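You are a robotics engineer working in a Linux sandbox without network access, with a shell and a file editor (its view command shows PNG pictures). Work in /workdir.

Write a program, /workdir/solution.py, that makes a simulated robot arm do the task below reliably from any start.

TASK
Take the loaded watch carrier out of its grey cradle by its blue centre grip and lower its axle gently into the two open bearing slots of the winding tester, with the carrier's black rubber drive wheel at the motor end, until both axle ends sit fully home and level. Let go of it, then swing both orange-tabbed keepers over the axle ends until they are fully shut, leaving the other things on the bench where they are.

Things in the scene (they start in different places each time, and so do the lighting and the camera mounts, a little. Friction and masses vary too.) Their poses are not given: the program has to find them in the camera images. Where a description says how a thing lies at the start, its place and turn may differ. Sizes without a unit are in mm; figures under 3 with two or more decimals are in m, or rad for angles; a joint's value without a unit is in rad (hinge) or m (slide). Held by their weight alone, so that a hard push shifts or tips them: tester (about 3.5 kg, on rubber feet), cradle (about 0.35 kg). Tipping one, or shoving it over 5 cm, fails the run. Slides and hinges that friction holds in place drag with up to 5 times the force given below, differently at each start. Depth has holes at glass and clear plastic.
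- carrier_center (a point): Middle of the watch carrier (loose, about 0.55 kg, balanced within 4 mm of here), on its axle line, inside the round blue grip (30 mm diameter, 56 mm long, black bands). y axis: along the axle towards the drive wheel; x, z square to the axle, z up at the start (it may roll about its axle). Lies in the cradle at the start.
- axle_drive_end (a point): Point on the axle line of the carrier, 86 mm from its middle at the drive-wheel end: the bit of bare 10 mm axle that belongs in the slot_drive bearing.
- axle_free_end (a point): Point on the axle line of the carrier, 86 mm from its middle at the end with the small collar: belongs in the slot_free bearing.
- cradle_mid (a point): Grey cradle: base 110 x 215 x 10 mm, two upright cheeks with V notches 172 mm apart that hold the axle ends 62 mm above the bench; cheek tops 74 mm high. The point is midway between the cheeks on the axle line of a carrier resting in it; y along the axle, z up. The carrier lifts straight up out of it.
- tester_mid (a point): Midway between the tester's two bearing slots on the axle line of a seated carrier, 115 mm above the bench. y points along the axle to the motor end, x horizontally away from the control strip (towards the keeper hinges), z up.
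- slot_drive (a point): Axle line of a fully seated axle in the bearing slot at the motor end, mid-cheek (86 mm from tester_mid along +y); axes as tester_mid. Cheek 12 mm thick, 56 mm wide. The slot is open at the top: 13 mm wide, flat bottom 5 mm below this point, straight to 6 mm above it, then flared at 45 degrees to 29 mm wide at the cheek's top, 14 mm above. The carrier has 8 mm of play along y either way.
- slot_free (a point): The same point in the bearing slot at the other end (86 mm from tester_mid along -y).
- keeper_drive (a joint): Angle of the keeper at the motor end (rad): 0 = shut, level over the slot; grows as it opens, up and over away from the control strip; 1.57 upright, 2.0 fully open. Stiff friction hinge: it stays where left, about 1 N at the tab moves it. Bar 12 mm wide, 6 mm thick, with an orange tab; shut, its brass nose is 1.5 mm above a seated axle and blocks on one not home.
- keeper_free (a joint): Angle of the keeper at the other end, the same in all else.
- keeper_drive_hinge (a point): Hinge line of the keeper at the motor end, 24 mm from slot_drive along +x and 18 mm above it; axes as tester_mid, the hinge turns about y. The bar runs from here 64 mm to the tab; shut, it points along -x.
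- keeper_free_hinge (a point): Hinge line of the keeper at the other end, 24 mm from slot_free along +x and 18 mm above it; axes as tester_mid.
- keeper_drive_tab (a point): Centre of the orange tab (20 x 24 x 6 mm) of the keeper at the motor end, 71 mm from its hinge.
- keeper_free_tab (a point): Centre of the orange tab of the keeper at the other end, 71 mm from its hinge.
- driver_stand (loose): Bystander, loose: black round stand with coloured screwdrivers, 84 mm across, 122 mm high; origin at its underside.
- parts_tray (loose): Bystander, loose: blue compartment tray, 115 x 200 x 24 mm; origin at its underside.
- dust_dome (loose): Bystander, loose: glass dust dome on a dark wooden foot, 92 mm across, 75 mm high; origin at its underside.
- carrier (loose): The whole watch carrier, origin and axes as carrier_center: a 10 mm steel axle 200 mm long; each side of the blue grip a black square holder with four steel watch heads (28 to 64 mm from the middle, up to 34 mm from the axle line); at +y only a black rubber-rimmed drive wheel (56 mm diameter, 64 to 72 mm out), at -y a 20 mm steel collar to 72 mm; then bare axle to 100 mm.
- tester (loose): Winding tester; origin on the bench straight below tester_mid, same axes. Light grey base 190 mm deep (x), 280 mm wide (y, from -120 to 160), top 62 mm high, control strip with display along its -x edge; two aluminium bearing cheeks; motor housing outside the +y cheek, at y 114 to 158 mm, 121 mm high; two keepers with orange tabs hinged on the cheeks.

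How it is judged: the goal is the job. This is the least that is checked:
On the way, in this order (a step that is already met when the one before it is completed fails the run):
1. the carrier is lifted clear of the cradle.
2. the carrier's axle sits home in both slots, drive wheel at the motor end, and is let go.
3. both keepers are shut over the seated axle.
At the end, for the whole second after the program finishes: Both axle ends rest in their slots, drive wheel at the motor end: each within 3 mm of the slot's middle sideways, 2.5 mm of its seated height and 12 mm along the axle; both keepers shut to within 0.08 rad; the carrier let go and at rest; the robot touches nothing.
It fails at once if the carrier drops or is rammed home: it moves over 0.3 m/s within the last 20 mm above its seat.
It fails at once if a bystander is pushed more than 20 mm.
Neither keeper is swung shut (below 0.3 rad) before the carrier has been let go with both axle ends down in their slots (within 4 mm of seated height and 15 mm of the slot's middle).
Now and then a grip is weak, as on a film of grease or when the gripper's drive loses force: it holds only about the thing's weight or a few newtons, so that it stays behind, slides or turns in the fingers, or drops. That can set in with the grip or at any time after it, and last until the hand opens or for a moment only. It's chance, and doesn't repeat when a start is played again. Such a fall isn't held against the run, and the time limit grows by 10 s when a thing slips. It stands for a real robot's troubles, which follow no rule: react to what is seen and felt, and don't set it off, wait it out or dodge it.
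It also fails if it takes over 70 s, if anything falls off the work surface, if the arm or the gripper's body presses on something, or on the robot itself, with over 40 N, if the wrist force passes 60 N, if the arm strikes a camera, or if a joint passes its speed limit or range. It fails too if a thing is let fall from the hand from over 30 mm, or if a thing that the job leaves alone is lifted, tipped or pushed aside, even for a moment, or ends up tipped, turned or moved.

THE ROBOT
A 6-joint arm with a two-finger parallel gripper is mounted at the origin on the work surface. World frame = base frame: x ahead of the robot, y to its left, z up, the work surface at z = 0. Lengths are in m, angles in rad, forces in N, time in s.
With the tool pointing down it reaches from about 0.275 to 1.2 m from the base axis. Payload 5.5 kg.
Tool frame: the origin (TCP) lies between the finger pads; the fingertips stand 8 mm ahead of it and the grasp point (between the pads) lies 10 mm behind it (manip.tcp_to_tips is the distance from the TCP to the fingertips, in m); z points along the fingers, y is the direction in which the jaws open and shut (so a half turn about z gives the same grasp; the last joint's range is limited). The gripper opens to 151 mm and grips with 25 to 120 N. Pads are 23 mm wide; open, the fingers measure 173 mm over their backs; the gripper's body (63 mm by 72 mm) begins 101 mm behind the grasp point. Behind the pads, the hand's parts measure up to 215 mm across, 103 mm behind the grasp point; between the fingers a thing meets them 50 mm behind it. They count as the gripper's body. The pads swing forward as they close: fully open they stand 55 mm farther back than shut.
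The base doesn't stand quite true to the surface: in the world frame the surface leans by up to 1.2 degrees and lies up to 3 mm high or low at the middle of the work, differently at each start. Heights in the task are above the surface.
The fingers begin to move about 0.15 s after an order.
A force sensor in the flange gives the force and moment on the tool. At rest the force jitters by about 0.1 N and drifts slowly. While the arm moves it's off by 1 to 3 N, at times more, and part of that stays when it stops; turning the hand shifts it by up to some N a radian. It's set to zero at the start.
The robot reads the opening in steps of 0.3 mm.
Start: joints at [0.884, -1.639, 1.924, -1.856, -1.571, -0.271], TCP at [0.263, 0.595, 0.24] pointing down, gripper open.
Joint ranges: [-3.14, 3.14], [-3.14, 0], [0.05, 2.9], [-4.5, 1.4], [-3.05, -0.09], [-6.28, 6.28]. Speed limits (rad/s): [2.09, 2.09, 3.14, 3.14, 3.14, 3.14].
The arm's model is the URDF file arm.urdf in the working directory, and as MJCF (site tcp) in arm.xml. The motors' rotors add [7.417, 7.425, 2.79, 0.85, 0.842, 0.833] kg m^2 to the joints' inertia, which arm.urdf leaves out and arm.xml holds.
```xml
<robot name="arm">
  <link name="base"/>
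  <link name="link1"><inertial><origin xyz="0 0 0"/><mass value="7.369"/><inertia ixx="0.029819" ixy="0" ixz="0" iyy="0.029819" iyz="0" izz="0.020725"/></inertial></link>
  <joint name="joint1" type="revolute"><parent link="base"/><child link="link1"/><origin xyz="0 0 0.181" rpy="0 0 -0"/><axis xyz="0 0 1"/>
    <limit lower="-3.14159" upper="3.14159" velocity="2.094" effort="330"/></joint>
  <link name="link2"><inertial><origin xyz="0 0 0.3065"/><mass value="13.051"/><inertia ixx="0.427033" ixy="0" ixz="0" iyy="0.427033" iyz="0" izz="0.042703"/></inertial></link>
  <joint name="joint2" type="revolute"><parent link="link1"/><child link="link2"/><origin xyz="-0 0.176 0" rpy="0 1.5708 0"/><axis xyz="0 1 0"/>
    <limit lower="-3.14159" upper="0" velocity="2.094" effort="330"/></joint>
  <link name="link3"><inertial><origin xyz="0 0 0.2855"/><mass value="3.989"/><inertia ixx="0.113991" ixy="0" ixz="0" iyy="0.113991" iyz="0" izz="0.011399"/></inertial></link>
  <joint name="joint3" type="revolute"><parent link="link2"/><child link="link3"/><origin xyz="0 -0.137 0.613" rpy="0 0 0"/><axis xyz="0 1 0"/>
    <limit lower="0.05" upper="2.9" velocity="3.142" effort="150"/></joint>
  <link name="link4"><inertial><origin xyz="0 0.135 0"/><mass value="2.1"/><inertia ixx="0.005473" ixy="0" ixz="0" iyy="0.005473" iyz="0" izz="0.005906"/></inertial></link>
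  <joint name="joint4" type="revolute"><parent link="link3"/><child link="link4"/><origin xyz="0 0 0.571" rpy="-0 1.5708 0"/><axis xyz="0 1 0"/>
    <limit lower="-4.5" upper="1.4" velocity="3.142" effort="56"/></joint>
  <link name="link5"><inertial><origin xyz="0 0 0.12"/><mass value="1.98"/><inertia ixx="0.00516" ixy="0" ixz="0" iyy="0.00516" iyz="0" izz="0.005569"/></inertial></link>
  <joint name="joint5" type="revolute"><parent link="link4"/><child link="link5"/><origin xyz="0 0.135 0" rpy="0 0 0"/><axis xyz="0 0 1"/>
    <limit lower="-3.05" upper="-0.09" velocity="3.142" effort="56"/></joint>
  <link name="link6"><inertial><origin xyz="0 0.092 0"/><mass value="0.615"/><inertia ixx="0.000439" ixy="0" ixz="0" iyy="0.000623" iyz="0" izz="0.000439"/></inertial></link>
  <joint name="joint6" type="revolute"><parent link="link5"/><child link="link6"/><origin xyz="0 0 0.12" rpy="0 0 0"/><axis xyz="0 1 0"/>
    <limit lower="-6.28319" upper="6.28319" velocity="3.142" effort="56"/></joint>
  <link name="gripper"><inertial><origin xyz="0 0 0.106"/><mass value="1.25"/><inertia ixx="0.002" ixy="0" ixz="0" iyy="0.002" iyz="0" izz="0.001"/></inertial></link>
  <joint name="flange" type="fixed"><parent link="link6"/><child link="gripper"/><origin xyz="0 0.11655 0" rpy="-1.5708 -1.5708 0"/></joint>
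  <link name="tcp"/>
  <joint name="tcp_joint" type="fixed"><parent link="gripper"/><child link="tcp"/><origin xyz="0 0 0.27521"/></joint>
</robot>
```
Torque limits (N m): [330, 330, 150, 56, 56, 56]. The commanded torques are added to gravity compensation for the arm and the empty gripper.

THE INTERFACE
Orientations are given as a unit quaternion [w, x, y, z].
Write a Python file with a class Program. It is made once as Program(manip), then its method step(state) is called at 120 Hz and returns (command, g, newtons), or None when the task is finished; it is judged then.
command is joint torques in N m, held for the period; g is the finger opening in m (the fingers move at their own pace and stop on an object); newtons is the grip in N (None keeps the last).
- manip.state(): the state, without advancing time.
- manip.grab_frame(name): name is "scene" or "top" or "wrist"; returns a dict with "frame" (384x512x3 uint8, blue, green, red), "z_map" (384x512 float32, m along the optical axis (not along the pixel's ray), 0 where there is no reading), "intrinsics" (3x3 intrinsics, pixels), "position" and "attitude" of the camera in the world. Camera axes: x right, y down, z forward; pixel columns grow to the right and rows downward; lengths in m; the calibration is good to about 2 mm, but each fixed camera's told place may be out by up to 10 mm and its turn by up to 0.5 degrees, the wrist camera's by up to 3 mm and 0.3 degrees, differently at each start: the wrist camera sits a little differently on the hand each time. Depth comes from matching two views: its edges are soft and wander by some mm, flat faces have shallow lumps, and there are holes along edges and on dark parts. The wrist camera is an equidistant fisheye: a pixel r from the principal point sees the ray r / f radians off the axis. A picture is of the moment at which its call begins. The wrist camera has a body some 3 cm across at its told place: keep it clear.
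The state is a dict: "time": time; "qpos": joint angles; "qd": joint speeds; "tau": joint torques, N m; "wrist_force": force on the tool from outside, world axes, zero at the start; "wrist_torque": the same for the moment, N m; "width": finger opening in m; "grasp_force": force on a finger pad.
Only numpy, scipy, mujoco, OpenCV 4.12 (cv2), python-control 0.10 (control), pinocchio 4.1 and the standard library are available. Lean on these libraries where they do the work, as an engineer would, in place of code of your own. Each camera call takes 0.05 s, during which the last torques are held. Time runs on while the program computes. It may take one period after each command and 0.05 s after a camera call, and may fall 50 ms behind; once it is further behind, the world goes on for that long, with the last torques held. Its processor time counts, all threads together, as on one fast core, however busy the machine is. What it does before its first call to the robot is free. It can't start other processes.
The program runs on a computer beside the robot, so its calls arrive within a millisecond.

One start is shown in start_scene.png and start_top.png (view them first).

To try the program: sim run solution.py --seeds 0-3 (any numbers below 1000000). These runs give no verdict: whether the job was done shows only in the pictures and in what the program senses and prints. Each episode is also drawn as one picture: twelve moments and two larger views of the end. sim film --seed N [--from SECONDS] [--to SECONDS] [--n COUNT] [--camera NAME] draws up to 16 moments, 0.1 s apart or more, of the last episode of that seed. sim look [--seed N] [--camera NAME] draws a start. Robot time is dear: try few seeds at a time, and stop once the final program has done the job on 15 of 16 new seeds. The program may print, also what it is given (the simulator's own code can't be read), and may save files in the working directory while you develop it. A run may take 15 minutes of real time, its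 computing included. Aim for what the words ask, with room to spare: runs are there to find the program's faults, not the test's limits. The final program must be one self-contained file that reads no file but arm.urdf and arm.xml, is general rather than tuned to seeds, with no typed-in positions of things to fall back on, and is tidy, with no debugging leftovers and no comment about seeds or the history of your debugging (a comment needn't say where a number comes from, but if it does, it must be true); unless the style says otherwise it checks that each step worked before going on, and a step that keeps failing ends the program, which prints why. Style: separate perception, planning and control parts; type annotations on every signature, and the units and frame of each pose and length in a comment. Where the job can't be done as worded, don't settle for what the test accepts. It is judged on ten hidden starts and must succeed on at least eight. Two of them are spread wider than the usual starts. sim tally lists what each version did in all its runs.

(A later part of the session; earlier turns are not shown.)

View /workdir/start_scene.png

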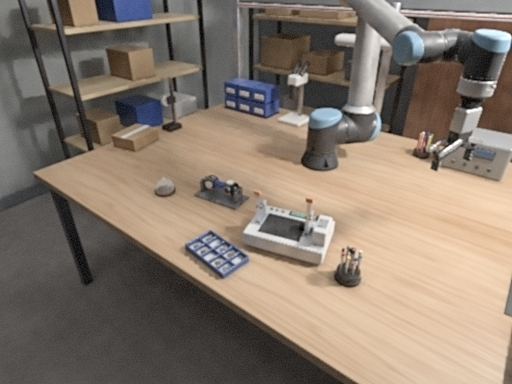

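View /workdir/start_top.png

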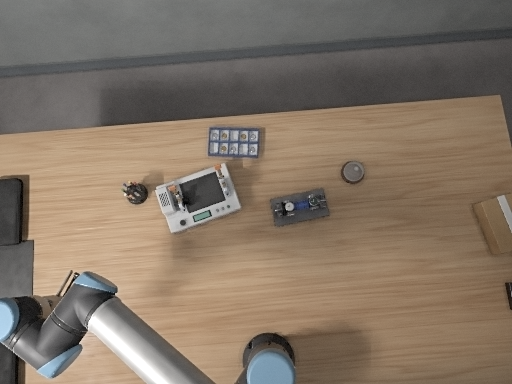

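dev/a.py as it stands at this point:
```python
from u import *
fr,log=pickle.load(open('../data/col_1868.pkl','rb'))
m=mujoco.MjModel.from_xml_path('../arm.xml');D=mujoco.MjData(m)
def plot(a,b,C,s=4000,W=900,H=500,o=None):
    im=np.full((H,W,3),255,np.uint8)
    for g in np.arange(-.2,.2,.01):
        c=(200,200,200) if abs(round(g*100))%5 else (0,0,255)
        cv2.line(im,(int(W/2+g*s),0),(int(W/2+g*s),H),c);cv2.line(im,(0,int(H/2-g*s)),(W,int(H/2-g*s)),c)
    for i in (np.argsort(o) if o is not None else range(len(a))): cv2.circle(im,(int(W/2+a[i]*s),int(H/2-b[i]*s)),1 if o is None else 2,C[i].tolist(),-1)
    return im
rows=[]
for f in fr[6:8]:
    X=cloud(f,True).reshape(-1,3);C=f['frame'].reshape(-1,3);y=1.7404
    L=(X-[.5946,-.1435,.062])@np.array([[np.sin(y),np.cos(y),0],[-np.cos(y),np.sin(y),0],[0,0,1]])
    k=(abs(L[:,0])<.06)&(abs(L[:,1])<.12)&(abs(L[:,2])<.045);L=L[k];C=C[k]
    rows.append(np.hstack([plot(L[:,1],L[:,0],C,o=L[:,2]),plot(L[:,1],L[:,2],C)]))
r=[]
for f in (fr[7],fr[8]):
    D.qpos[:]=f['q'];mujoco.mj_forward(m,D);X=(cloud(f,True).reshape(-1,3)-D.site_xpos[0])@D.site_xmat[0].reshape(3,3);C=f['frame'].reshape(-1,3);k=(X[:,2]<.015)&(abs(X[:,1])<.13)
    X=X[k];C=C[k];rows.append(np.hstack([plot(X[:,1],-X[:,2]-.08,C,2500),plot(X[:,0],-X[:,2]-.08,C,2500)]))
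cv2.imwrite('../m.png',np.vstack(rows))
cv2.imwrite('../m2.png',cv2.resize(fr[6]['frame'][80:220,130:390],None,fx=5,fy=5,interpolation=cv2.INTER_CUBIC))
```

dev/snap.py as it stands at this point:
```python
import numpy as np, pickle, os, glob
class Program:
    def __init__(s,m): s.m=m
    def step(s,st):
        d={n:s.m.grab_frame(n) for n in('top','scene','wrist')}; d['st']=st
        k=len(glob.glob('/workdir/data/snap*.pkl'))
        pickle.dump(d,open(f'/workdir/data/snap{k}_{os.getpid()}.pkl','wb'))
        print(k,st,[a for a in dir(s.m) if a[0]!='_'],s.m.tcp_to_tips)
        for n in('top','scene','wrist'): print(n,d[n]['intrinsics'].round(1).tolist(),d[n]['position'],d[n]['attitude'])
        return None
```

```bash
cd /workdir; cat > solution.py <<'E'
"""Seat the watch carrier in the winding tester and shut both keepers.

Lengths are in m, angles in rad, forces in N and times in s throughout. A pose is a
pinocchio SE3 that maps a body's frame into the world frame, unless its comment says otherwise.

Frames:
  world    the robot's base frame.
  bench    z = 0 on the work surface, z along its normal.
  tester   origin midway between the slots on the seated axle line, y to the motor,
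           x to the keeper hinges, z up.
  carrier  origin in the middle of the grip, y along the axle to the drive wheel,
           x and z through the watch faces.
  tool     origin at the TCP, z along the fingers, y along the jaws' travel; the wrist
           camera is on the +x side.
"""
from __future__ import annotations

from collections import deque
from dataclasses import dataclass
from itertools import product
from typing import Any, Callable, Generator, Optional, Sequence

import cv2
import mujoco
import numpy as np
import pinocchio as pin
from scipy.interpolate import BPoly
from scipy.optimize import least_squares
from scipy.spatial.transform import Rotation

Array = np.ndarray
Pose = pin.SE3
Path = Callable[[float], Pose]      # progress 0..1 -> tool pose, world frame
Steps = Generator[None, None, Any]  # a routine that yields once per control period

DT = 1 / 120                        # control period, s
X, Y, Z = np.eye(3)

# Tester, m. Heights are above the bench, everything else is in the tester frame.
SEAT_HEIGHT = 0.115
DECK_HEIGHT = 0.062
DECK_CENTRE = np.array([0.0, 0.020])
DECK_HALF = np.array([0.095, 0.140])
SLOT_Y = 0.086                      # slots and keepers lie at y = +-SLOT_Y
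HINGE_X, HINGE_Z = 0.024, 0.018
KEEPER_LENGTH = 0.081               # hinge to the tab's outer edge
KEEPER_HALF_THICKNESS = 0.003
KEEPER_CLEAR = 1.45                 # rad; at a smaller angle a keeper overhangs its slot
KEEPER_SHUT = 0.06                  # rad; largest measured angle taken as shut
KEEPERS = {"drive": 1, "free": -1}  # name -> sign of y

# Hand, m.
WIDE_OPEN, AJAR = 0.151, 0.060      # finger openings
HELD_WIDTH = (0.022, 0.034)         # openings that mean the 30 mm grip is between the pads
FINGER_HALF = 0.011                 # half the thickness of the two shut fingertips, tool y
CAMERA_AT = np.array([0.094, 0.0, -0.215])  # wrist camera, tool frame
GRIP_FORCE = 80.0                   # N
# Pose of a well held carrier in the tool frame: axle along x, 15 mm behind the TCP.
IN_HAND = Pose(np.column_stack([Y, X, -Z]), np.array([0.0, 0.0, -0.015]))
# Turn of the tool in the tester frame for all work there: pointing down, camera at the motor end.
OVER_TESTER = IN_HAND.rotation.T

SAFE_HEIGHT = 0.26                  # TCP or axle height above the bench that clears everything, m
CARRY_HEIGHT = 0.172                # axle height above the bench that clears all but the keepers, m
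REACH = (0.28, 1.15)                # usable distance from the base axis, m


class TaskError(Exception):
    """A step failed in a way that ends the program."""


class Setback(Exception):
    """A step failed in a way that looking again and picking the carrier up anew may mend."""


def shift(offset: Array) -> Pose:
    """Pure translation by `offset` (m)."""
    return Pose(np.eye(3), np.asarray(offset, float))


def turn(rotvec: Array) -> Pose:
    """Pure rotation by the rotation vector `rotvec` (rad)."""
    return Pose(pin.exp3(np.asarray(rotvec, float)), np.zeros(3))


def into(frame: Pose, points: Array) -> Array:
    """`points` (m, parent frame of `frame`) expressed in `frame`."""
    return (points - frame.translation) @ frame.rotation


def out_of(frame: Pose, points: Array) -> Array:
    """`points` (m, in `frame`) expressed in its parent frame."""
    return points @ frame.rotation.T + frame.translation


def along(axis: Array, origin: Array, up: Array = Z) -> Pose:
    """Frame at `origin` (m) with y along `axis` and z as near to `up` as it can be."""
    y = axis / np.linalg.norm(axis)
    x = np.cross(y, up)
    x /= np.linalg.norm(x)
    return Pose(np.column_stack([x, y, np.cross(x, y)]), origin)


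# ------------------------------------------------------------------------------------------
# Shapes: signed distances (m, negative inside) shared by perception and planning
# ------------------------------------------------------------------------------------------

def solid(*gaps: Array) -> Array:
    """Signed distance to a box or cylinder, from the signed gaps (m) to each of its faces."""
    outside = np.sqrt(sum(np.maximum(gap, 0) ** 2 for gap in gaps))
    return outside + np.minimum(np.maximum.reduce(gaps), 0)


def carrier_distance(points: Array, wheel: bool = True) -> Array:
    """Signed distance (m) of `points` (m, carrier frame) from the carrier."""
    x, y, z = np.moveaxis(np.abs(points), -1, 0)
    radius, off_holder = np.hypot(x, z), y - 0.046
    parts = [
        solid(radius - 0.015, y - 0.028),                         # grip
        solid(radius - 0.010, y - 0.072),                         # collar
        solid(radius - 0.005, y - 0.100),                         # axle
        solid(x - 0.018, z - 0.018, np.abs(off_holder) - 0.018),  # holders
        solid(np.hypot(np.minimum(x, z), off_holder) - 0.017, np.maximum(x, z) - 0.028),  # heads
    ]
    if wheel:
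        parts.append(solid(radius - 0.028, np.abs(points[..., 1] - 0.068) - 0.004))
    return np.minimum.reduce(parts)


def hand_distance(points: Array, width: float) -> Array:
    """Signed distance (m) of `points` (m, tool frame) from the hand, open by `width` (m <= AJAR)."""
    x, y, z = np.abs(points[..., 0]), np.abs(points[..., 1]), points[..., 2]
    return np.minimum.reduce([
        solid(x - 0.012, np.abs(y - width / 2 - 0.006) - 0.006, np.abs(z + 0.022) - 0.026),  # fingers
        solid(x - 0.022, y - width / 2 - 0.035, np.abs(z + 0.105) - 0.060),                  # links
        solid(np.hypot(x, y) - 0.050, np.abs(z + 0.250) - 0.100),                            # body
        np.linalg.norm(points - CAMERA_AT, axis=-1) - 0.030,                                 # camera
    ])


def keeper_point(side: int, angle: float, radius: float, behind: float = 0.0) -> Array:
    """Point (m, tester frame) `radius` along a keeper and `behind` its mid-plane (m)."""
    cos, sin = np.cos(angle), np.sin(angle)
    return np.array([HINGE_X - radius * cos + behind * sin, side * SLOT_Y,
                     HINGE_Z + radius * sin + behind * cos])


# ------------------------------------------------------------------------------------------
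# Perception
# ------------------------------------------------------------------------------------------

@dataclass
class Tester:
    pose: Pose                # tester frame in the world
    angles: dict[int, float]  # keeper angle (rad) by sign of y

    def keeper_points(self) -> Array:
        """Points (m, world frame) along the edges of both keepers."""
        points = [keeper_point(side, angle, radius) + Y * edge * (0.012 if radius > 0.06 else 0.006)
                  for side, angle in self.angles.items()
                  for radius in np.linspace(0, KEEPER_LENGTH, 9) for edge in (-1, 1)]
        return out_of(self.pose, np.array(points))


class View:
    """One camera picture, with a ray and a point (m, world frame) for each pixel."""

    def __init__(self, shot: dict[str, Any], fisheye: bool) -> None:
        self.colour = shot["frame"].astype(np.float32)
        self.eye = np.asarray(shot["position"], float)  # m, world frame
        depth, k = shot["z_map"], shot["intrinsics"]
        rows, cols = np.indices(depth.shape, np.float32)
        x, y = (cols - k[0, 2]) / k[0, 0], (rows - k[1, 2]) / k[1, 1]
        if fisheye:
            off_axis = np.hypot(x, y) + 1e-9
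            stretch = np.tan(off_axis) / off_axis
            x, y = x * stretch, y * stretch
        attitude = Rotation.from_quat(shot["attitude"], scalar_first=True).as_matrix()
        self.rays = np.dstack([x, y, np.ones_like(x)]) @ attitude.T
        self.valid = depth > 0
        self.points = self.eye + self.rays * depth[..., None]
        # Pixels that are not smeared across a step in depth.
        kernel = np.ones((3, 3), np.uint8)
        span = cv2.dilate(depth, kernel) - cv2.erode(np.where(self.valid, depth, np.inf), kernel)
        self.crisp = self.valid & (span < 0.025 * depth)

    def heights(self, bench: Pose) -> Array:
        """Height (m) of each pixel above the bench, NaN where there is no reading."""
        normal = bench.rotation[:, 2]
        return np.where(self.valid, self.points @ normal - bench.translation @ normal, np.nan)

    def near(self, centre: Array, radius: float) -> Array:
        """Crisp points (m, world frame) within `radius` (m) of `centre` (m, world frame)."""
        points = self.points[self.crisp]
        return points[np.sum((points - centre) ** 2, axis=1) < radius ** 2]

    def on_plane(self, pixels: Array, frame: Pose, height: float) -> Array:
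        """Where the rays of the mask `pixels` meet z = `height` (m) of `frame`; m, in `frame`."""
        eye, rays = into(frame, self.eye), self.rays[pixels] @ frame.rotation
        return eye + rays * ((height - eye[2]) / rays[:, 2:])


def thin(points: Array, count: int) -> Array:
    """At most `count` evenly picked rows of `points`."""
    return points[np.linspace(0, len(points) - 1, min(count, len(points))).astype(int)]


def in_reach(points: Array) -> Array:
    """Mask of the `points` (m, world frame) ahead of the robot that it can get to."""
    radius = np.hypot(points[..., 0], points[..., 1])
    return (points[..., 0] > 0.1) & (radius > REACH[0] - 0.05) & (radius < REACH[1])


def find_bench(view: View) -> Pose:
    """Bench frame in the world, from a plane fit that sheds all that stands on it."""
    points = view.points[::4, ::4][view.valid[::4, ::4]]
    points = points[in_reach(points) & (np.abs(points[:, 2]) < 0.04)]
    if len(points) < 200:
        raise TaskError("the bench is not in view")
    design = np.column_stack([points[:, :2], np.ones(len(points))])
    keep = np.ones(len(points), bool)
    for band in (0.012, 0.008, 0.005, 0.003, 0.003):
        slope_x, slope_y, level = plane = np.linalg.lstsq(design[keep], points[keep, 2])[0]
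        keep = np.abs(design @ plane - points[:, 2]) < band
    return along(Y + slope_y * Z, level * Z, up=np.array([-slope_x, -slope_y, 1.0]))


def tester_relief(x: Array, y: Array) -> Array:
    """Rough height (m) of the tester above the bench at `x`, `y` (m, tester frame)."""
    deck = (np.abs(x) < DECK_HALF[0]) & (np.abs(y - DECK_CENTRE[1]) < DECK_HALF[1])
    housing = (np.abs(x - 0.021) < 0.046) & (np.abs(y - 0.136) < 0.022)
    cheeks = (np.abs(x) < 0.028) & (np.abs(np.abs(y) - SLOT_Y) < 0.006)
    return np.where(housing | cheeks, 0.121, deck * DECK_HEIGHT).astype(np.float32)


def spot_tester(view: View, bench: Pose) -> Pose:
    """Rough tester pose (world frame), by matching its relief to an overhead height map."""
    cell, half = 0.008, 26  # map cell, m; template half size, cells
    points = into(bench, view.points[view.valid & in_reach(view.points)])
    points = points[(points[:, 2] > -0.03) & (points[:, 2] < 0.23)]
    edges = np.arange(-0.1, REACH[1], cell), np.arange(-REACH[1], REACH[1], cell)
    count = np.histogram2d(points[:, 0], points[:, 1], edges)[0]
    total = np.histogram2d(points[:, 0], points[:, 1], edges, weights=points[:, 2].clip(0, 0.125))[0]
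    relief = np.where(count > 0, total / count.clip(1), DECK_HEIGHT / 3).astype(np.float32)
    u, v = np.mgrid[-half:half + 1, -half:half + 1] * cell
    matches = []
    for yaw in np.radians(np.arange(0, 360, 6)):
        x, y = u * np.cos(yaw) + v * np.sin(yaw), v * np.cos(yaw) - u * np.sin(yaw)
        template = tester_relief(x, y)
        _, score, _, (col, row) = cv2.minMaxLoc(cv2.matchTemplate(relief, template, cv2.TM_CCOEFF_NORMED))
        matches.append((score, yaw, row, col))
    score, yaw, row, col = max(matches)
    if score < 0.6:
        raise TaskError("the top camera shows no tester")
    middle = [edges[0][row + half] + cell / 2, edges[1][col + half] + cell / 2, SEAT_HEIGHT]
    return bench * shift(middle) * turn(yaw * Z)


def measure_tester(view: View, guess: Pose) -> Tester:
    """Tester as seen from above it: its deck's outline is fitted, starting at `guess` (world)."""
    bench = find_bench(view)
    normal = bench.rotation[:, 2]
    middle = guess.translation + normal * (SEAT_HEIGHT - into(bench, guess.translation)[2])
    axis = guess.rotation[:, 1]
    start = along(axis - normal * (axis @ normal), middle, normal)

    height = np.nan_to_num(view.heights(bench)).astype(np.float32)
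    known = cv2.GaussianBlur(view.valid.astype(np.float32), (0, 0), 1.5)
    raised = cv2.GaussianBlur((height > DECK_HEIGHT / 2).astype(np.float32), (0, 0), 1.5) > known / 2
    rim = cv2.morphologyEx(raised.astype(np.uint8), cv2.MORPH_GRADIENT, np.ones((3, 3), np.uint8)) > 0
    rim &= np.abs(cv2.dilate(height, np.ones((11, 11), np.uint8)) - DECK_HEIGHT) < 0.008
    outline = view.on_plane(rim, start, DECK_HEIGHT - SEAT_HEIGHT)

    def placed(change: Array) -> Pose:
        return shift([change[0], change[1], 0]) * turn(change[2] * Z)

    def off_edge(change: Array, points: Array) -> Array:
        gaps = np.abs(into(placed(change), points)[:, :2] - DECK_CENTRE) - DECK_HALF
        return gaps.max(axis=1) - change[3]

    change = np.zeros(4)  # x, y (m), yaw (rad), and the outline's swelling by blur (m)
    for band in (0.04, 0.008):
        outline = outline[np.abs(off_edge(change, outline)) < band]
        if len(outline) < 400:
            raise TaskError("the wrist camera cannot make out the tester's outline")
        change = least_squares(off_edge, change, args=(outline,), loss="cauchy",
                               f_scale=band / 4, x_scale=[1, 1, 8, 1]).x
    pose = start * placed(change)
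    return Tester(pose, {side: measure_keeper(view, pose, side) for side in KEEPERS.values()})


def measure_keeper(view: View, tester: Pose, side: int) -> float:
    """Angle (rad) of one keeper, from its orange tab; `tester` is in the world frame."""
    blue, green, red = np.moveaxis(view.colour, -1, 0)
    orange = view.valid & (red > 1.25 * green) & (red > 1.6 * blue) & (red > 40)
    hinge = keeper_point(side, 0.0, 0.0)
    tab = into(tester, view.points[orange]) - hinge
    radius = np.hypot(tab[:, 0], tab[:, 2])
    tab = tab[(np.abs(tab[:, 1]) < 0.015) & (np.abs(radius - 0.071) < 0.014) & (tab[:, 2] > -0.012)]
    if len(tab) < 15:
        raise TaskError("a keeper's orange tab is not in view")
    angle = float(np.median(np.arctan2(tab[:, 2], -tab[:, 0])))
    # The camera sees the face that is turned towards it, not the tab's mid-plane.
    eye = into(tester, view.eye) - hinge
    facing = np.clip(3 * (np.arctan2(eye[2], -eye[0]) - angle), -1, 1)
    return angle - facing * KEEPER_HALF_THICKNESS / 0.071


def spot_grip(view: View, bench: Pose) -> Optional[Pose]:
    """Rough carrier pose (world frame) from its blue grip; roll and wheel end are left open."""
    blue, green, red = np.moveaxis(view.colour, -1, 0)
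    height = view.heights(bench)
    mask = ((blue > 1.4 * red) & (blue > 1.2 * green) & (blue > red + 12)
            & (height > 0.030) & (height < 0.23) & in_reach(view.points))
    count, labels = cv2.connectedComponents(cv2.dilate(mask.astype(np.uint8), np.ones((5, 5), np.uint8)))
    labels, points = labels[mask], view.points[mask]
    for label in np.argsort(-np.bincount(labels, minlength=count)):
        blob = points[labels == label]
        if len(blob) < 25:
            break
        blob = blob[np.linalg.norm(blob - np.median(blob, axis=0), axis=1) < 0.04]
        if len(blob) < 25:
            continue
        variances, axes = np.linalg.eigh(np.cov(blob.T))
        if 0.010 < np.sqrt(variances[2]) < 0.022 and abs(axes[2, 2]) < 0.9:
            sight = blob.mean(axis=0) - view.eye
            return along(axes[:, 2], blob.mean(axis=0) + 0.011 * sight / np.linalg.norm(sight))
    return None


def fit_carrier(points: Array, starts: Sequence[Pose], axes: Array, wheel: bool = True) -> Pose:
    """Carrier pose that best explains `points` (m), in their frame.

    The best of `starts` is refined; it may shift freely and turn about the rows of `axes`.
    """
    few = thin(points, 400)
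    distances = carrier_distance(np.array([into(start, few) for start in starts]), wheel)
    best = starts[int(np.argmax(np.exp(-(distances / 0.003) ** 2).sum(axis=1)))]

    def moved(change: Array) -> Pose:
        return Pose(pin.exp3(change[3:] @ axes) @ best.rotation, best.translation + change[:3])

    def misfit(change: Array, close: Array) -> Array:
        return carrier_distance(into(moved(change), close), wheel)

    change = np.zeros(3 + len(axes))  # shift, m; turns, rad
    for band in (0.010, 0.004):
        close = thin(points[np.abs(misfit(change, points)) < band], 900)
        if len(close) < 100:
            raise Setback("too little of the carrier is in view")
        change = least_squares(misfit, change, args=(close,), loss="cauchy", f_scale=band / 4,
                               x_scale=[1] * 3 + [20] * len(axes), ftol=1e-4, max_nfev=20).x
    return moved(change)


def wheel_evidence(points: Array, carrier: Pose) -> int:
    """How many of `points` (m) lie where `carrier` (same frame) has its drive wheel."""
    local = into(carrier, points)
    radius = np.hypot(local[:, 0], local[:, 2])
    return int(np.sum((np.abs(local[:, 1] - 0.069) < 0.004) & (np.abs(radius - 0.025) < 0.005)
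                      & (np.abs(carrier_distance(local)) < 0.003)))


def measure_carrier(view: View, guess: Pose) -> Pose:
    """Pose (world frame) of the carrier lying about `guess`, with y towards its drive wheel."""
    points = view.near(guess.translation, 0.115)
    points = points[np.hypot(*into(guess, points)[:, ::2].T) < 0.045]
    if len(points) < 300:
        raise Setback("too little of the carrier is in view")
    starts = [guess * shift(slide * Y) * turn(yaw * Z) * turn(roll * Y) for slide, yaw, roll in product(
        (-0.005, 0.0, 0.005), (-0.1, 0.0, 0.1), np.radians(np.arange(0, 90, 15)))]
    pose = fit_carrier(points, starts, np.eye(3), wheel=False)
    ways = [fit_carrier(points, [way], np.eye(3)) for way in (pose, pose * turn(np.pi * Z))]
    return max(ways, key=lambda way: wheel_evidence(points, way))


def measure_held(view: View, tool: Pose, width: float, last: Pose) -> Pose:
    """Pose of the held carrier in the tool frame; `last` is the previous such estimate.

    `tool` is in the world frame and `width` is the finger opening (m). The flat pads keep the
    axle square to the jaws, so the carrier can only slide, pitch and roll.
    """
    points = into(tool, view.near(tool.translation, 0.125))
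    points = points[(np.abs(points[:, 1]) < 0.04) & (points[:, 2] < 0.075)
                    & (hand_distance(points, width) > 0.004)]
    if len(points) < 300:
        raise Setback("the carrier is not in the hand")
    starts = [last] + [
        shift(IN_HAND.translation + [slide, 0, sag]) * turn(pitch * Y) * Pose(last.rotation, np.zeros(3))
        * turn(roll * Y) for slide, sag, pitch, roll in product(
            (-0.008, 0.0, 0.008), (0.0, 0.008, 0.016), np.linspace(-0.6, 0.6, 9), (-0.5, 0.0, 0.5))]
    return fit_carrier(points, starts, np.array([X, Y]))


def axle_ends(carrier: Pose, tester: Pose) -> Array:
    """Offsets (m, tester frame) of the drive and free axle ends from their seats."""
    seats = np.array([SLOT_Y * Y, -SLOT_Y * Y])
    return into(tester, out_of(carrier, seats)) - seats


def is_seated(carrier: Pose, tester: Pose) -> bool:
    """Whether both axle ends are home; one caught on a slot's flare stands over 6 mm high."""
    return bool(np.all(np.abs(axle_ends(carrier, tester)) < [0.004, 0.010, 0.003]))


# ------------------------------------------------------------------------------------------
# Planning
# ------------------------------------------------------------------------------------------

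def curve(start: Pose, goal: Pose, guides: Sequence[Array] = (), long_way: bool = False) -> Path:
    """Bezier path between two poses, drawn towards `guides` (m, world frame); straight without."""
    position = BPoly(np.array([start.translation, *guides, goal.translation])[:, None], [0, 1])
    rotvec = pin.log3(goal.rotation @ start.rotation.T)
    if long_way:
        rotvec *= 1 - 2 * np.pi / np.linalg.norm(rotvec)
    return lambda s: Pose(pin.exp3(s * rotvec) @ start.rotation, position(s))


def at_height(pose: Pose, height: float) -> Pose:
    """`pose` (world frame) moved straight up or down to world z = `height` (m)."""
    return shift((height - pose.translation[2]) * Z) * pose


def tester_viewpoint(tester: Pose) -> Pose:
    """Tool pose (world frame) from which the wrist camera sees the whole tester."""
    return tester * Pose(OVER_TESTER, np.array([0.0, -0.01, SAFE_HEIGHT + 0.01 - SEAT_HEIGHT]))


def carrier_viewpoint(carrier: Pose, tool: Pose) -> Pose:
    """Tool pose (world frame) with the camera over `carrier`, turned as little as can be."""
    axis = carrier.rotation[:, 1] * [1, 1, 0]
    level = along(axis if axis @ tool.rotation[:, 0] > 0 else -axis, carrier.translation)
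    return at_height(level * Pose(OVER_TESTER, -0.07 * Y), SAFE_HEIGHT)


def plan_grasp(carrier: Pose, obstacles: Array) -> Pose:
    """Tool pose (world frame) on the grip, leaning about the axle only to clear `obstacles` (m)."""
    obstacles = thin(obstacles[carrier_distance(into(carrier, obstacles)) > 0.008], 2500)
    upright = along(carrier.rotation[:, 1], carrier.translation)
    options = []
    for lean in (0.0, 0.2, -0.2, 0.4, -0.4, 0.6, -0.6):
        grasp = upright * turn(lean * Y) * IN_HAND.inverse()
        local = into(grasp, obstacles)
        gap = min(hand_distance(local + back * Z, AJAR).min(initial=1.0) for back in (0.0, 0.04, 0.08))
        if gap > 0.007:
            return grasp
        options.append((gap, grasp))
    gap, grasp = max(options, key=lambda option: option[0])
    if gap < -0.004:
        raise TaskError("there is no room for the hand round the carrier's grip")
    return grasp


def placing_pose(tester: Pose, held: Pose, offset: Array) -> Pose:
    """Tool pose (world frame) that holds the carrier level at `offset` (m, tester frame).

    `held` is the carrier's pose in the tool frame. The hand leans to make up for a carrier
    that has pitched in the fingers, as far as the keepers leave room.
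    """
    axis = held.rotation[:, 1]
    pitch = np.clip(np.arctan2(-axis[2], axis[0]), -0.4, 0.4)
    return tester * shift(offset) * (shift(held.translation) * turn(pitch * Y)
                                     * Pose(IN_HAND.rotation, np.zeros(3))).inverse()


def plan_low_carry(start: Pose, goal: Pose, held: Pose, tester: Tester, long_way: bool) -> Optional[Path]:
    """Level path (world frame) in over the control strip that clears the keepers, if there is one."""
    keepers = tester.keeper_points()
    begin, end = into(tester.pose, np.array([start.translation, goal.translation]))

    def gap(tool: Pose) -> float:
        return min(carrier_distance(into(tool * held, keepers)).min(),
                   hand_distance(into(tool, keepers), HELD_WIDTH[1]).min())

    for sweep in (-0.08, -0.14, -0.22, -0.32):  # x of the guides, m, tester frame
        guides = out_of(tester.pose, np.array([[sweep, begin[1], begin[2]], [sweep, end[1], begin[2]]]))
        path = curve(start, goal, guides, long_way)
        poses = [path(s) for s in np.linspace(0, 0.9, 19)]
        if all(gap(pose) > 0.015 and np.hypot(*pose.translation[:2]) > REACH[0] for pose in poses):
            return path
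    return None


def fingertip_pose(tester: Pose, edge: Array, push: int, tips: float) -> Pose:
    """Tool pose (world frame) with the shut fingers' leading edge at `edge` (m, tester frame).

    They push along `push` (+-1) times the tester's x and end `tips` (m) ahead of the TCP. They
    keep a little outboard of the keeper's middle, away from the drive wheel.
    """
    offset = np.array([-push * FINGER_HALF, np.sign(edge[1]) * 0.003, tips])
    return tester * Pose(OVER_TESTER, edge + offset)


def plan_shut(tester: Tester, side: int, tips: float) -> Path:
    """Tool path (world frame) that swings a keeper from behind its tab to nearly shut."""
    first, last = tester.angles[side] + 0.25, 0.12  # rad

    def path(s: float) -> Pose:
        angle = first + s * (last - first)
        edge = keeper_point(side, angle, np.interp(angle, [0, np.pi / 2], [0.073, 0.067]),
                            KEEPER_HALF_THICKNESS)
        return fingertip_pose(tester.pose, edge, -1, tips)

    return path


def plan_reopen(tester: Tester, side: int, tips: float) -> Path:
    """Tool path (world frame) that pushes a half-shut keeper back past upright."""
    before = keeper_point(side, tester.angles[side], KEEPER_LENGTH) - [0.012, 0.0, 0.014]
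    after = keeper_point(side, 1.75, 0.066)
    return curve(*(fingertip_pose(tester.pose, edge, 1, tips) for edge in (before, after)))


# ------------------------------------------------------------------------------------------
# Control
# ------------------------------------------------------------------------------------------

class Arm:
    """Computed-torque servo on a tool pose, and the motion routines that steer it."""

    BANDWIDTH = 25.0     # rad/s
    INTEGRAL_RATE = 4.0  # 1/s
    JOINT_SPEED = 0.7 * np.array([2.09, 2.09, 3.14, 3.14, 3.14, 3.14])  # rad/s
    TORQUE_LIMIT = np.array([330.0, 330.0, 150.0, 56.0, 56.0, 56.0])    # N m

    def __init__(self) -> None:
        self.model = mujoco.MjModel.from_xml_path("arm.xml")
        self.model.opt.gravity[:] = 0  # the robot compensates for gravity itself
        self.data = mujoco.MjData(self.model)
        self.state: dict[str, Any] = {}
        self.target = Pose.Identity()  # tool pose, world frame
        self.opening = WIDE_OPEN       # m
        self.coasting = False
        self.q, self.qd = np.zeros(6), np.zeros(6)                # reference, rad and rad/s
        self.integral, self.mean_torque = np.zeros(6), np.zeros(6)  # N m
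        self.forces: deque[Array] = deque(maxlen=4)

    def sense(self, state: dict[str, Any]) -> None:
        if not self.state:
            self.q = np.array(state["qpos"])
            self.target = self.kinematics(self.q)[0]
        self.state = state
        self.forces.append(np.array(state["wrist_force"]))

    @property
    def force(self) -> Array:
        """Smoothed wrist force, N, world axes."""
        return np.mean(self.forces, axis=0)

    @property
    def tool(self) -> Pose:
        """Measured tool pose, world frame."""
        return self.kinematics(self.state["qpos"])[0]

    def holding(self) -> bool:
        return HELD_WIDTH[0] < self.state["width"] < HELD_WIDTH[1]

    def kinematics(self, q: Array) -> tuple[Pose, Array]:
        """Tool pose and Jacobian (world frame) at the joint angles `q` (rad)."""
        self.data.qpos[:] = q
        mujoco.mj_kinematics(self.model, self.data)
        mujoco.mj_comPos(self.model, self.data)
        site, jacobian = self.data.site("tcp"), np.zeros((6, 6))
        mujoco.mj_jacSite(self.model, self.data, jacobian[:3], jacobian[3:], site.id)
        return Pose(site.xmat.reshape(3, 3).copy(), site.xpos.copy()), jacobian

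    def solve(self, goal: Pose, q: Array) -> Array:
        """Joint angles (rad) for the tool pose `goal` (world frame), starting close by at `q`."""
        for _ in range(2):
            pose, jacobian = self.kinematics(q)
            error = np.r_[goal.translation - pose.translation, pin.log3(goal.rotation @ pose.rotation.T)]
            q = q + np.linalg.solve(jacobian, error)
        return q

    def torque(self) -> Array:
        """Joint torques (N m) for this period."""
        if self.coasting:
            return self.mean_torque
        q = self.solve(self.target, self.q)
        qd = (q - self.q) / DT
        qdd = np.clip((qd - self.qd) / DT, -15, 15)
        self.q, self.qd = q, qd
        self.data.qpos[:], self.data.qvel[:] = self.state["qpos"], self.state["qd"]
        mujoco.mj_forward(self.model, self.data)
        spring, drive = np.zeros(6), np.zeros(6)
        mujoco.mj_mulM(self.model, self.data, spring, self.BANDWIDTH ** 2 * (q - self.state["qpos"]))
        mujoco.mj_mulM(self.model, self.data, drive, qdd + 1.8 * self.BANDWIDTH * (qd - self.state["qd"]))
        self.integral += self.INTEGRAL_RATE * DT * spring
        torque = np.clip(spring + drive + self.integral + self.data.qfrc_bias,
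                         -self.TORQUE_LIMIT, self.TORQUE_LIMIT)
        self.mean_torque = self.mean_torque + 0.15 * (torque - self.mean_torque)
        return torque

    def wait(self, seconds: float) -> Steps:
        for _ in range(round(seconds / DT)):
            yield

    def settle(self) -> Steps:
        """Come to rest and send a smooth torque that can be held through a pause."""
        yield from self.wait(0.2)
        self.coasting = True
        yield
        self.coasting = False

    def set_fingers(self, opening: float) -> Steps:
        """Order a finger opening (m) and wait until the fingers get there or stall."""
        self.opening = opening
        widths: deque[float] = deque(maxlen=36)
        while abs(self.state["width"] - opening) > 0.002:
            widths.append(self.state["width"])
            if len(widths) == widths.maxlen and np.ptp(widths) < 0.0007:
                break
            yield

    def needs_long_way(self, goal: Pose) -> bool:
        """Whether the short turn to `goal` (world frame) would wind the last joint up too far."""
        yaw = pin.log3(goal.rotation @ self.target.rotation.T)[2]
        return abs(yaw) > np.pi / 2 and abs(self.q[5] - yaw) > 4.5

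    def duration(self, path: Path, speed: float) -> float:
        """Time (s) for a minimum-jerk run along `path` at up to `speed` (m/s); checks joint ranges."""
        count, q = 16, self.q
        low, high = self.model.jnt_range.T
        last, slowest, length = path(0.0).translation, 0.0, 0.0
        for s in np.linspace(0, 1, count + 1)[1:]:
            pose = path(s)
            after = self.solve(pose, q)
            if np.any(after < low + 0.03) or np.any(after > high - 0.03):
                raise TaskError("the next move is out of the arm's reach")
            stride = np.linalg.norm(pose.translation - last)
            slowest = max(slowest, stride / speed, np.max(np.abs(after - q) / self.JOINT_SPEED))
            q, last, length = after, pose.translation, length + stride
        return max(1.875 * count * slowest, np.sqrt(5.8 * length / (3 * speed)), 0.3)

    def follow(self, path: Path, speed: float, loaded: bool = False,
               max_force: Optional[float] = None) -> Steps:
        """Run along `path` at up to `speed` (m/s); returns whether its end was reached.

        It stops if the wrist force changes by `max_force` (N), which suits only paths that keep
        the hand's turn, and if `loaded` also when the carrier leaves the fingers.
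        """
        total, tare = self.duration(path, speed), self.force
        phase, rate, braking = 0.0, 1.0, 0.0
        while phase < 1 and rate > 0:
            if max_force is not None and np.linalg.norm(self.force - tare) > max_force:
                braking = DT / 0.03
            elif loaded and not self.holding():
                braking = max(braking, DT / 0.25)
            rate = max(rate - braking, 0.0)
            phase = min(phase + rate * DT / total, 1.0)
            self.target = path(phase ** 3 * (10 - 15 * phase + 6 * phase ** 2))
            yield
        return braking == 0

    def move(self, goal: Pose, speed: float = 0.6, loaded: bool = False,
             max_force: Optional[float] = None) -> Steps:
        """`follow` the straight line to the tool pose `goal` (world frame)."""
        path = curve(self.target, goal, long_way=self.needs_long_way(goal))
        return (yield from self.follow(path, speed, loaded, max_force))

    def press(self, down: Array, travel: float, force: float, give: Array) -> Steps:
        """Creep along `down` until stalled by about `force` (N); False if `travel` (m) runs out.

        The hand gives way to side loads along `give`; both are unit or zero vectors, world axes.
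        """
        speed, tare, gone = 0.02, self.force, 0.0  # m/s, N, m
        trail: deque[float] = deque(maxlen=30)
        for tick in range(round(6.0 / DT)):
            load = self.force - tare
            stride = speed * DT * min(tick / 12, 1) * np.clip(1 + load @ down / force, -1, 1)
            side_load = load @ give
            aside = 0.0015 * DT * (side_load - np.clip(side_load, -2.0, 2.0))
            self.target = shift(stride * down + aside * give) * self.target
            gone += stride
            trail.append(gone)
            if gone > travel:
                return False
            if len(trail) == trail.maxlen and trail[-1] - trail[0] < 0.0003:
                break
            yield
        return True


# ------------------------------------------------------------------------------------------
# The task
# ------------------------------------------------------------------------------------------

class Program:
    PICK_TRIES, SEAT_TRIES, KEEPER_TRIES = 5, 3, 3

    def __init__(self, manip: Any) -> None:
        self.manip = manip
        self.arm = Arm()
        self.home = Pose.Identity()         # tool pose at the start, world frame
        self.whereabouts = Pose.Identity()  # carrier pose as last known, world frame
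        self.routine = self.run()

    def step(self, state: dict[str, Any]) -> Optional[tuple[Array, float, float]]:
        self.arm.sense(state)
        try:
            next(self.routine)
        except StopIteration:
            return None
        except TaskError as error:
            self.report(f"giving up: {error}")
            return None
        return self.arm.torque(), self.arm.opening, GRIP_FORCE

    def report(self, message: str) -> None:
        print(f"{self.arm.state['time']:5.1f} s  {message}")

    def run(self) -> Steps:
        self.home = self.arm.target
        view = yield from self.look("top")
        bench = find_bench(view)
        self.whereabouts = self.spot_from_above(view)
        tester, _ = yield from self.survey(spot_tester(view, bench))
        tester = yield from self.load(tester)
        yield from self.shut_keepers(tester)
        self.report("done: the carrier is seated and both keepers are shut")

    # -- looking ---------------------------------------------------------------------------

    def look(self, camera: str = "wrist") -> Steps:
        """Take a picture at rest; returns its View."""
        yield from self.arm.settle()
        return View(self.manip.grab_frame(camera), fisheye=camera == "wrist")

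    def spot_from_above(self, view: View) -> Pose:
        """Rough carrier pose (world frame) from the top camera's `view`."""
        guess = spot_grip(view, find_bench(view))
        if guess is None:
            raise TaskError("the top camera shows no carrier")
        return guess

    def rise(self) -> Steps:
        """Go straight up until the hand can travel freely."""
        if self.arm.target.translation[2] < SAFE_HEIGHT - 0.02:
            yield from self.arm.move(at_height(self.arm.target, SAFE_HEIGHT), 0.4)

    def go_and_look(self, viewpoint: Pose) -> Steps:
        """Look from the tool pose `viewpoint` (world frame) with the fingers out of the way."""
        yield from self.rise()
        self.arm.opening = WIDE_OPEN
        yield from self.arm.move(viewpoint)
        yield from self.arm.set_fingers(WIDE_OPEN)
        return (yield from self.look())

    def survey(self, guess: Pose) -> Steps:
        """Measure the tester near `guess` (world frame); returns it and whether it is loaded."""
        view = yield from self.go_and_look(tester_viewpoint(guess))
        tester = measure_tester(view, guess)
        grip = spot_grip(view, tester.pose * shift(-SEAT_HEIGHT * Z))
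        if grip is None:
            return tester, False
        self.whereabouts = grip
        if np.linalg.norm(grip.translation - tester.pose.translation) > 0.03:
            return tester, False
        return tester, is_seated(measure_carrier(view, grip), tester.pose)

    def locate_carrier(self) -> Steps:
        """Find the carrier from above; returns its pose (world frame) and the View of it."""
        for _ in range(3):
            view = yield from self.go_and_look(carrier_viewpoint(self.whereabouts, self.arm.target))
            grip = spot_grip(view, find_bench(view))
            if grip is None:
                yield from self.arm.move(self.home)
                self.whereabouts = self.spot_from_above((yield from self.look("top")))
                continue
            self.whereabouts = grip
            if np.linalg.norm((grip.translation - view.eye)[:2]) < 0.08:
                return measure_carrier(view, grip), view
        raise TaskError("the wrist camera cannot find the carrier")

    def check_held(self, last: Pose) -> Steps:
        """Measure the carrier's pose in the tool frame anew; `last` is the previous one."""
        view = yield from self.look()
        self.require_held()
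        return measure_held(view, self.arm.tool, self.arm.state["width"], last)

    def require_held(self) -> None:
        if not self.arm.holding():
            self.whereabouts = self.arm.target * IN_HAND
            raise Setback("the carrier slipped out of the fingers")

    # -- loading the tester ----------------------------------------------------------------

    def load(self, tester: Tester) -> Steps:
        """Get the carrier seated and let go; returns the tester as last measured."""
        for _ in range(self.PICK_TRIES):
            tester = yield from self.clear_slots(tester)
            try:
                held = yield from self.pick(tester)
                held = yield from self.carry(tester, held)
                yield from self.seat(tester, held)
            except Setback as setback:
                self.report(f"setback: {setback}")
                if self.arm.holding():
                    raise TaskError("the carrier is in the hand and cannot be let go safely") from setback
                yield from self.arm.set_fingers(AJAR)
                if np.linalg.norm((self.whereabouts.translation - tester.pose.translation)[:2]) > 0.25:
                    continue
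            tester, seated = yield from self.survey(tester.pose)
            if seated:
                self.report("the carrier is seated")
                return tester
        raise TaskError("the carrier would not stay in the hand or in the slots")

    def clear_slots(self, tester: Tester) -> Steps:
        """Push back any keeper that overhangs its slot; returns the tester as last measured."""
        for tries_left in reversed(range(self.KEEPER_TRIES)):
            blocking = [side for side, angle in tester.angles.items() if angle < KEEPER_CLEAR]
            if not blocking:
                break
            if not tries_left or min(tester.angles.values()) < 0.5:
                raise TaskError("a keeper blocks its slot and cannot be pushed back")
            for side in blocking:
                yield from self.sweep(plan_reopen(tester, side, self.manip.tcp_to_tips))
            tester, _ = yield from self.survey(tester.pose)
        return tester

    def pick(self, tester: Tester) -> Steps:
        """Grasp the carrier wherever it lies and lift it; returns its pose in the tool frame."""
        arm = self.arm
        carrier, view = yield from self.locate_carrier()
        obstacles = view.near(carrier.translation, 0.22)
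        obstacles = np.vstack([obstacles[obstacles[:, 2] < SAFE_HEIGHT - 0.03], tester.keeper_points()])
        standoff = plan_grasp(carrier, obstacles) * shift(-0.08 * Z)
        arm.opening = AJAR
        yield from arm.move(at_height(standoff, max(standoff.translation[2], SAFE_HEIGHT - 0.02)))
        if not (yield from arm.move(standoff, 0.3, max_force=15.0)):
            raise Setback("the hand met something above the carrier")

        closer = measure_carrier((yield from self.look()), carrier)
        if closer.rotation[:, 1] @ carrier.rotation[:, 1] < 0.95:
            raise Setback("two looks disagree about the carrier's drive end")
        grasp = plan_grasp(closer, obstacles)
        yield from arm.move(grasp * shift(-0.07 * Z), 0.2)
        if not (yield from arm.move(grasp, 0.12, max_force=15.0)):
            raise Setback("the hand met something on its way to the grip")
        yield from arm.set_fingers(0.0)
        if not arm.holding() or arm.state["grasp_force"] < GRIP_FORCE / 4:
            yield from arm.set_fingers(AJAR)
            raise Setback("the fingers did not close firmly on the grip")

        # From on or beside the tester, or when aslant, the carrier must rise above the keepers.
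        near = np.linalg.norm((closer.translation - tester.pose.translation)[:2]) < 0.2
        slant = 0.1 * abs(closer.rotation[2, 1])
        height = tester.pose.translation[2] - SEAT_HEIGHT + slant + (SAFE_HEIGHT if near else CARRY_HEIGHT)
        lifted = shift((height - closer.translation[2]) * Z) * grasp
        free = yield from arm.move(lifted, 0.2, loaded=True, max_force=30.0)
        self.require_held()
        if not free:
            yield from arm.move(grasp, 0.08, max_force=40.0)
            yield from arm.set_fingers(AJAR)
            raise Setback("the carrier caught on something")
        return (yield from self.check_held(grasp.actInv(closer)))

    def carry(self, tester: Tester, held: Pose) -> Steps:
        """Bring the carrier over the slots, low if there is a way; returns its pose in the tool frame."""
        arm = self.arm
        # A little towards the free end, where the drive wheel passes its keeper's tab with room.
        hover = placing_pose(tester.pose, held, np.array([0.0, -0.004, CARRY_HEIGHT - SEAT_HEIGHT - 0.005]))
        path = plan_low_carry(arm.target, hover, held, tester, arm.needs_long_way(hover))
        if path is not None:
            yield from arm.follow(path, 0.5, loaded=True)
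        else:
            above = shift((SAFE_HEIGHT - CARRY_HEIGHT) * Z) * hover
            raised = at_height(arm.target, max(arm.target.translation[2], above.translation[2]))
            for goal in (raised, above):
                yield from arm.move(goal, 0.4, loaded=True)
                self.require_held()
            held = yield from self.check_held(held)
            yield from arm.move(placing_pose(tester.pose, held, into(tester.pose, (hover * held).translation)),
                                0.2, loaded=True, max_force=20.0)
        self.require_held()
        return (yield from self.check_held(held))

    def seat(self, tester: Tester, held: Pose) -> Steps:
        """Lower the axle into the slots by feel, and let go once it is seen to be home."""
        arm = self.arm
        across, _, up = tester.pose.rotation.T
        lead_in = 0.020  # height above the seat at which the slow descent begins, m
        for _ in range(self.SEAT_TRIES):
            yield from arm.move(placing_pose(tester.pose, held, lead_in * Z), 0.1, loaded=True, max_force=20.0)
            self.require_held()
            yield from arm.wait(0.15)
            yield from arm.press(-up, lead_in + 0.005, 12.0, across)
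            held = yield from self.check_held(held)
            if is_seated(arm.tool * held, tester.pose):
                yield from arm.set_fingers(AJAR)
                self.whereabouts = tester.pose
                return
            self.report("the axle is not home yet")
            yield from arm.move(shift(lead_in * up) * arm.target, 0.1, loaded=True)
            held = yield from self.check_held(held)
        raise TaskError("the axle would not go home in the slots")

    # -- shutting the keepers --------------------------------------------------------------

    def sweep(self, path: Path) -> Steps:
        """Bring the shut fingers down on the start of `path` and push along it; False if blocked."""
        arm, start = self.arm, path(0.0)
        yield from self.rise()
        arm.opening = 0.0
        yield from arm.move(at_height(start, SAFE_HEIGHT - 0.015))
        yield from arm.set_fingers(0.0)
        if not (yield from arm.move(start, 0.2, max_force=15.0)):
            return False
        return (yield from arm.follow(path, 0.15, max_force=20.0))

    def shut_keepers(self, tester: Tester) -> Steps:
        """Swing each open keeper down onto its stop, then look; repeat for any left open."""
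        for _ in range(self.KEEPER_TRIES):
            for side, angle in tester.angles.items():
                if angle > KEEPER_SHUT and (yield from self.sweep(plan_shut(tester, side, self.manip.tcp_to_tips))):
                    yield from self.arm.wait(0.1)
                    yield from self.arm.press(-tester.pose.rotation[:, 2], 0.016, 12.0, np.zeros(3))
            tester, seated = yield from self.survey(tester.pose)
            if not seated:
                raise TaskError("the carrier is no longer seated")
            still_open = [name for name, side in KEEPERS.items() if tester.angles[side] > KEEPER_SHUT]
            if not still_open:
                return
            self.report(f"keeper still open: {', '.join(still_open)}")
        raise TaskError("a keeper would not shut")
E
cat > dev/t.py <<'E'
import sys,time,pickle,glob;sys.path.insert(0,'/workdir')
from solution import *
import solution as S
np.set_printoptions(precision=1,suppress=True,linewidth=200)
def d(p): a=p.rotation[:,1];return f"{p.translation*1e3} yaw {np.degrees(np.arctan2(a[1],a[0])):.2f} el {np.degrees(np.arcsin(a[2])):.2f}"
for p in sorted(glob.glob('data/snap*')):
    t=time.process_time();v=View(pickle.load(open(p,'rb'))['top'],False);b=find_bench(v);print(d(spot_tester(v,b)),d(spot_grip(v,b)),time.process_time()-t)
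for fn in('1868','1869'):
    fr,log=pickle.load(open(f'data/col_{fn}.pkl','rb'))
    v=View(fr[0],False);g=spot_tester(v,find_bench(v))
    for f in fr[1:]:
        t=time.process_time();v=View(f,True);t1=time.process_time()-t
        if f['n'][0]=='t': T=measure_tester(v,g);print(f['n'],d(T.pose),T.angles,end='')
        else:
            gg=spot_grip(v,find_bench(v));c=measure_carrier(v,gg);P=v.near(c.translation,.12);print(f['n'],d(gg),'|',d(c),wheel_evidence(P,c),wheel_evidence(P,c*turn(np.pi*Z)),end='')
        print('  t %.3f %.3f'%(t1,time.process_time()-t))
E
OMP_NUM_THREADS=1 python dev/t.py
```

```text
[551.3 156.1 128.4] yaw 78.00 el 0.97 [ 628.4 -127.3   68.8] yaw 79.54 el 5.27 0.09318456600000002
[ 573.9 -162.1  118.1] yaw 90.00 el 0.03 [553.7 217.8  58.7] yaw 70.93 el -5.16 0.07798028000000001
[538.1 -74.7 113.4] yaw 108.00 el 0.71 [419.5 264.   64. ] yaw 80.00 el 4.85 0.06912076600000006
[536.1 268.4 133.1] yaw 72.00 el 0.72 [ 597.8 -153.3   69.3] yaw 99.41 el -16.15 0.06722335600000007
t0 [524.1 262.9 120.4] yaw 73.27 el 0.51 {1: np.float64(1.6407520005719387), -1: np.float64(1.9093517411745722)}  t 0.011 0.028
t1 [524.5 262.7 120.4] yaw 73.44 el 0.51 {1: np.float64(1.6371534462671868), -1: np.float64(1.913886459222759)}  t 0.006 0.023
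t2 [524.5 263.9 120.3] yaw 73.26 el 0.91 {1: np.float64(1.6370806360482557), -1: np.float64(1.8943352081235585)}  t 0.009 0.026
t3 [525.7 263.4 120.1] yaw 73.43 el 0.71 {1: np.float64(1.6408965572650636), -1: np.float64(1.9203048659088875)}  t 0.008 0.026
c0 [ 590.5 -151.7   63.9] yaw 98.81 el 0.92 | [ 590.1 -152.    62.5] yaw 99.42 el 0.86 184 0  t 0.006 0.081
c1 [ 590.9 -152.1   64.5] yaw 98.02 el 2.03 | [ 590.5 -152.5   62.7] yaw 99.52 el 0.83 330 0  t 0.007 0.076
c2 [ 592.2 -156.6   64.5] yaw 98.31 el 1.84 | [ 591.5 -153.8   62.8] yaw 99.47 el 0.49 302 0  t 0.006 0.070
c3 [ 591.6 -154.9   64.3] yaw 98.88 el -0.05 | [ 591.  -154.1   62.8] yaw 98.61 el 0.03 201 0  t 0.006 0.074
t0 [535.1 -89.6 113.8] yaw 105.51 el 0.10 {1: np.float64(1.9405849535033286), -1: np.float64(1.7414149930257337)}  t 0.009 0.023
t1 [535.2 -90.6 114.1] yaw 105.49 el 0.10 {1: np.float64(1.9326823806317335), -1: np.float64(1.7414799871251856)}  t 0.006 0.022
t2 [536.8 -86.5 113.8] yaw 105.44 el 0.33 {1: np.float64(1.9207587869844895), -1: np.float64(1.7343418820774574)}  t 0.006 0.021
t3 [540.5 -88.4 113.8] yaw 105.59 el 0.30 {1: np.float64(1.937292895465847), -1: np.float64(1.7457048224662965)}  t 0.006 0.021
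c0 [429.6 245.9  64.1] yaw 86.63 el 0.28 | [428.7 247.1  62.5] yaw 86.67 el 0.08 154 0  t 0.007 0.077
c1 [429.7 245.3  64.6] yaw 86.54 el -0.61 | [428.9 246.7  63.2] yaw 86.66 el -0.07 328 0  t 0.006 0.076
c2 [427.1 238.6  65.3] yaw 86.90 el -0.51 | [426.5 242.1  63.2] yaw 86.47 el -0.36 375 0  t 0.008 0.077
c3 [428.6 243.   64.6] yaw -82.32 el -4.99 | [426.1 241.1  63. ] yaw 86.12 el -0.44 263 0  t 0.006 0.112
```

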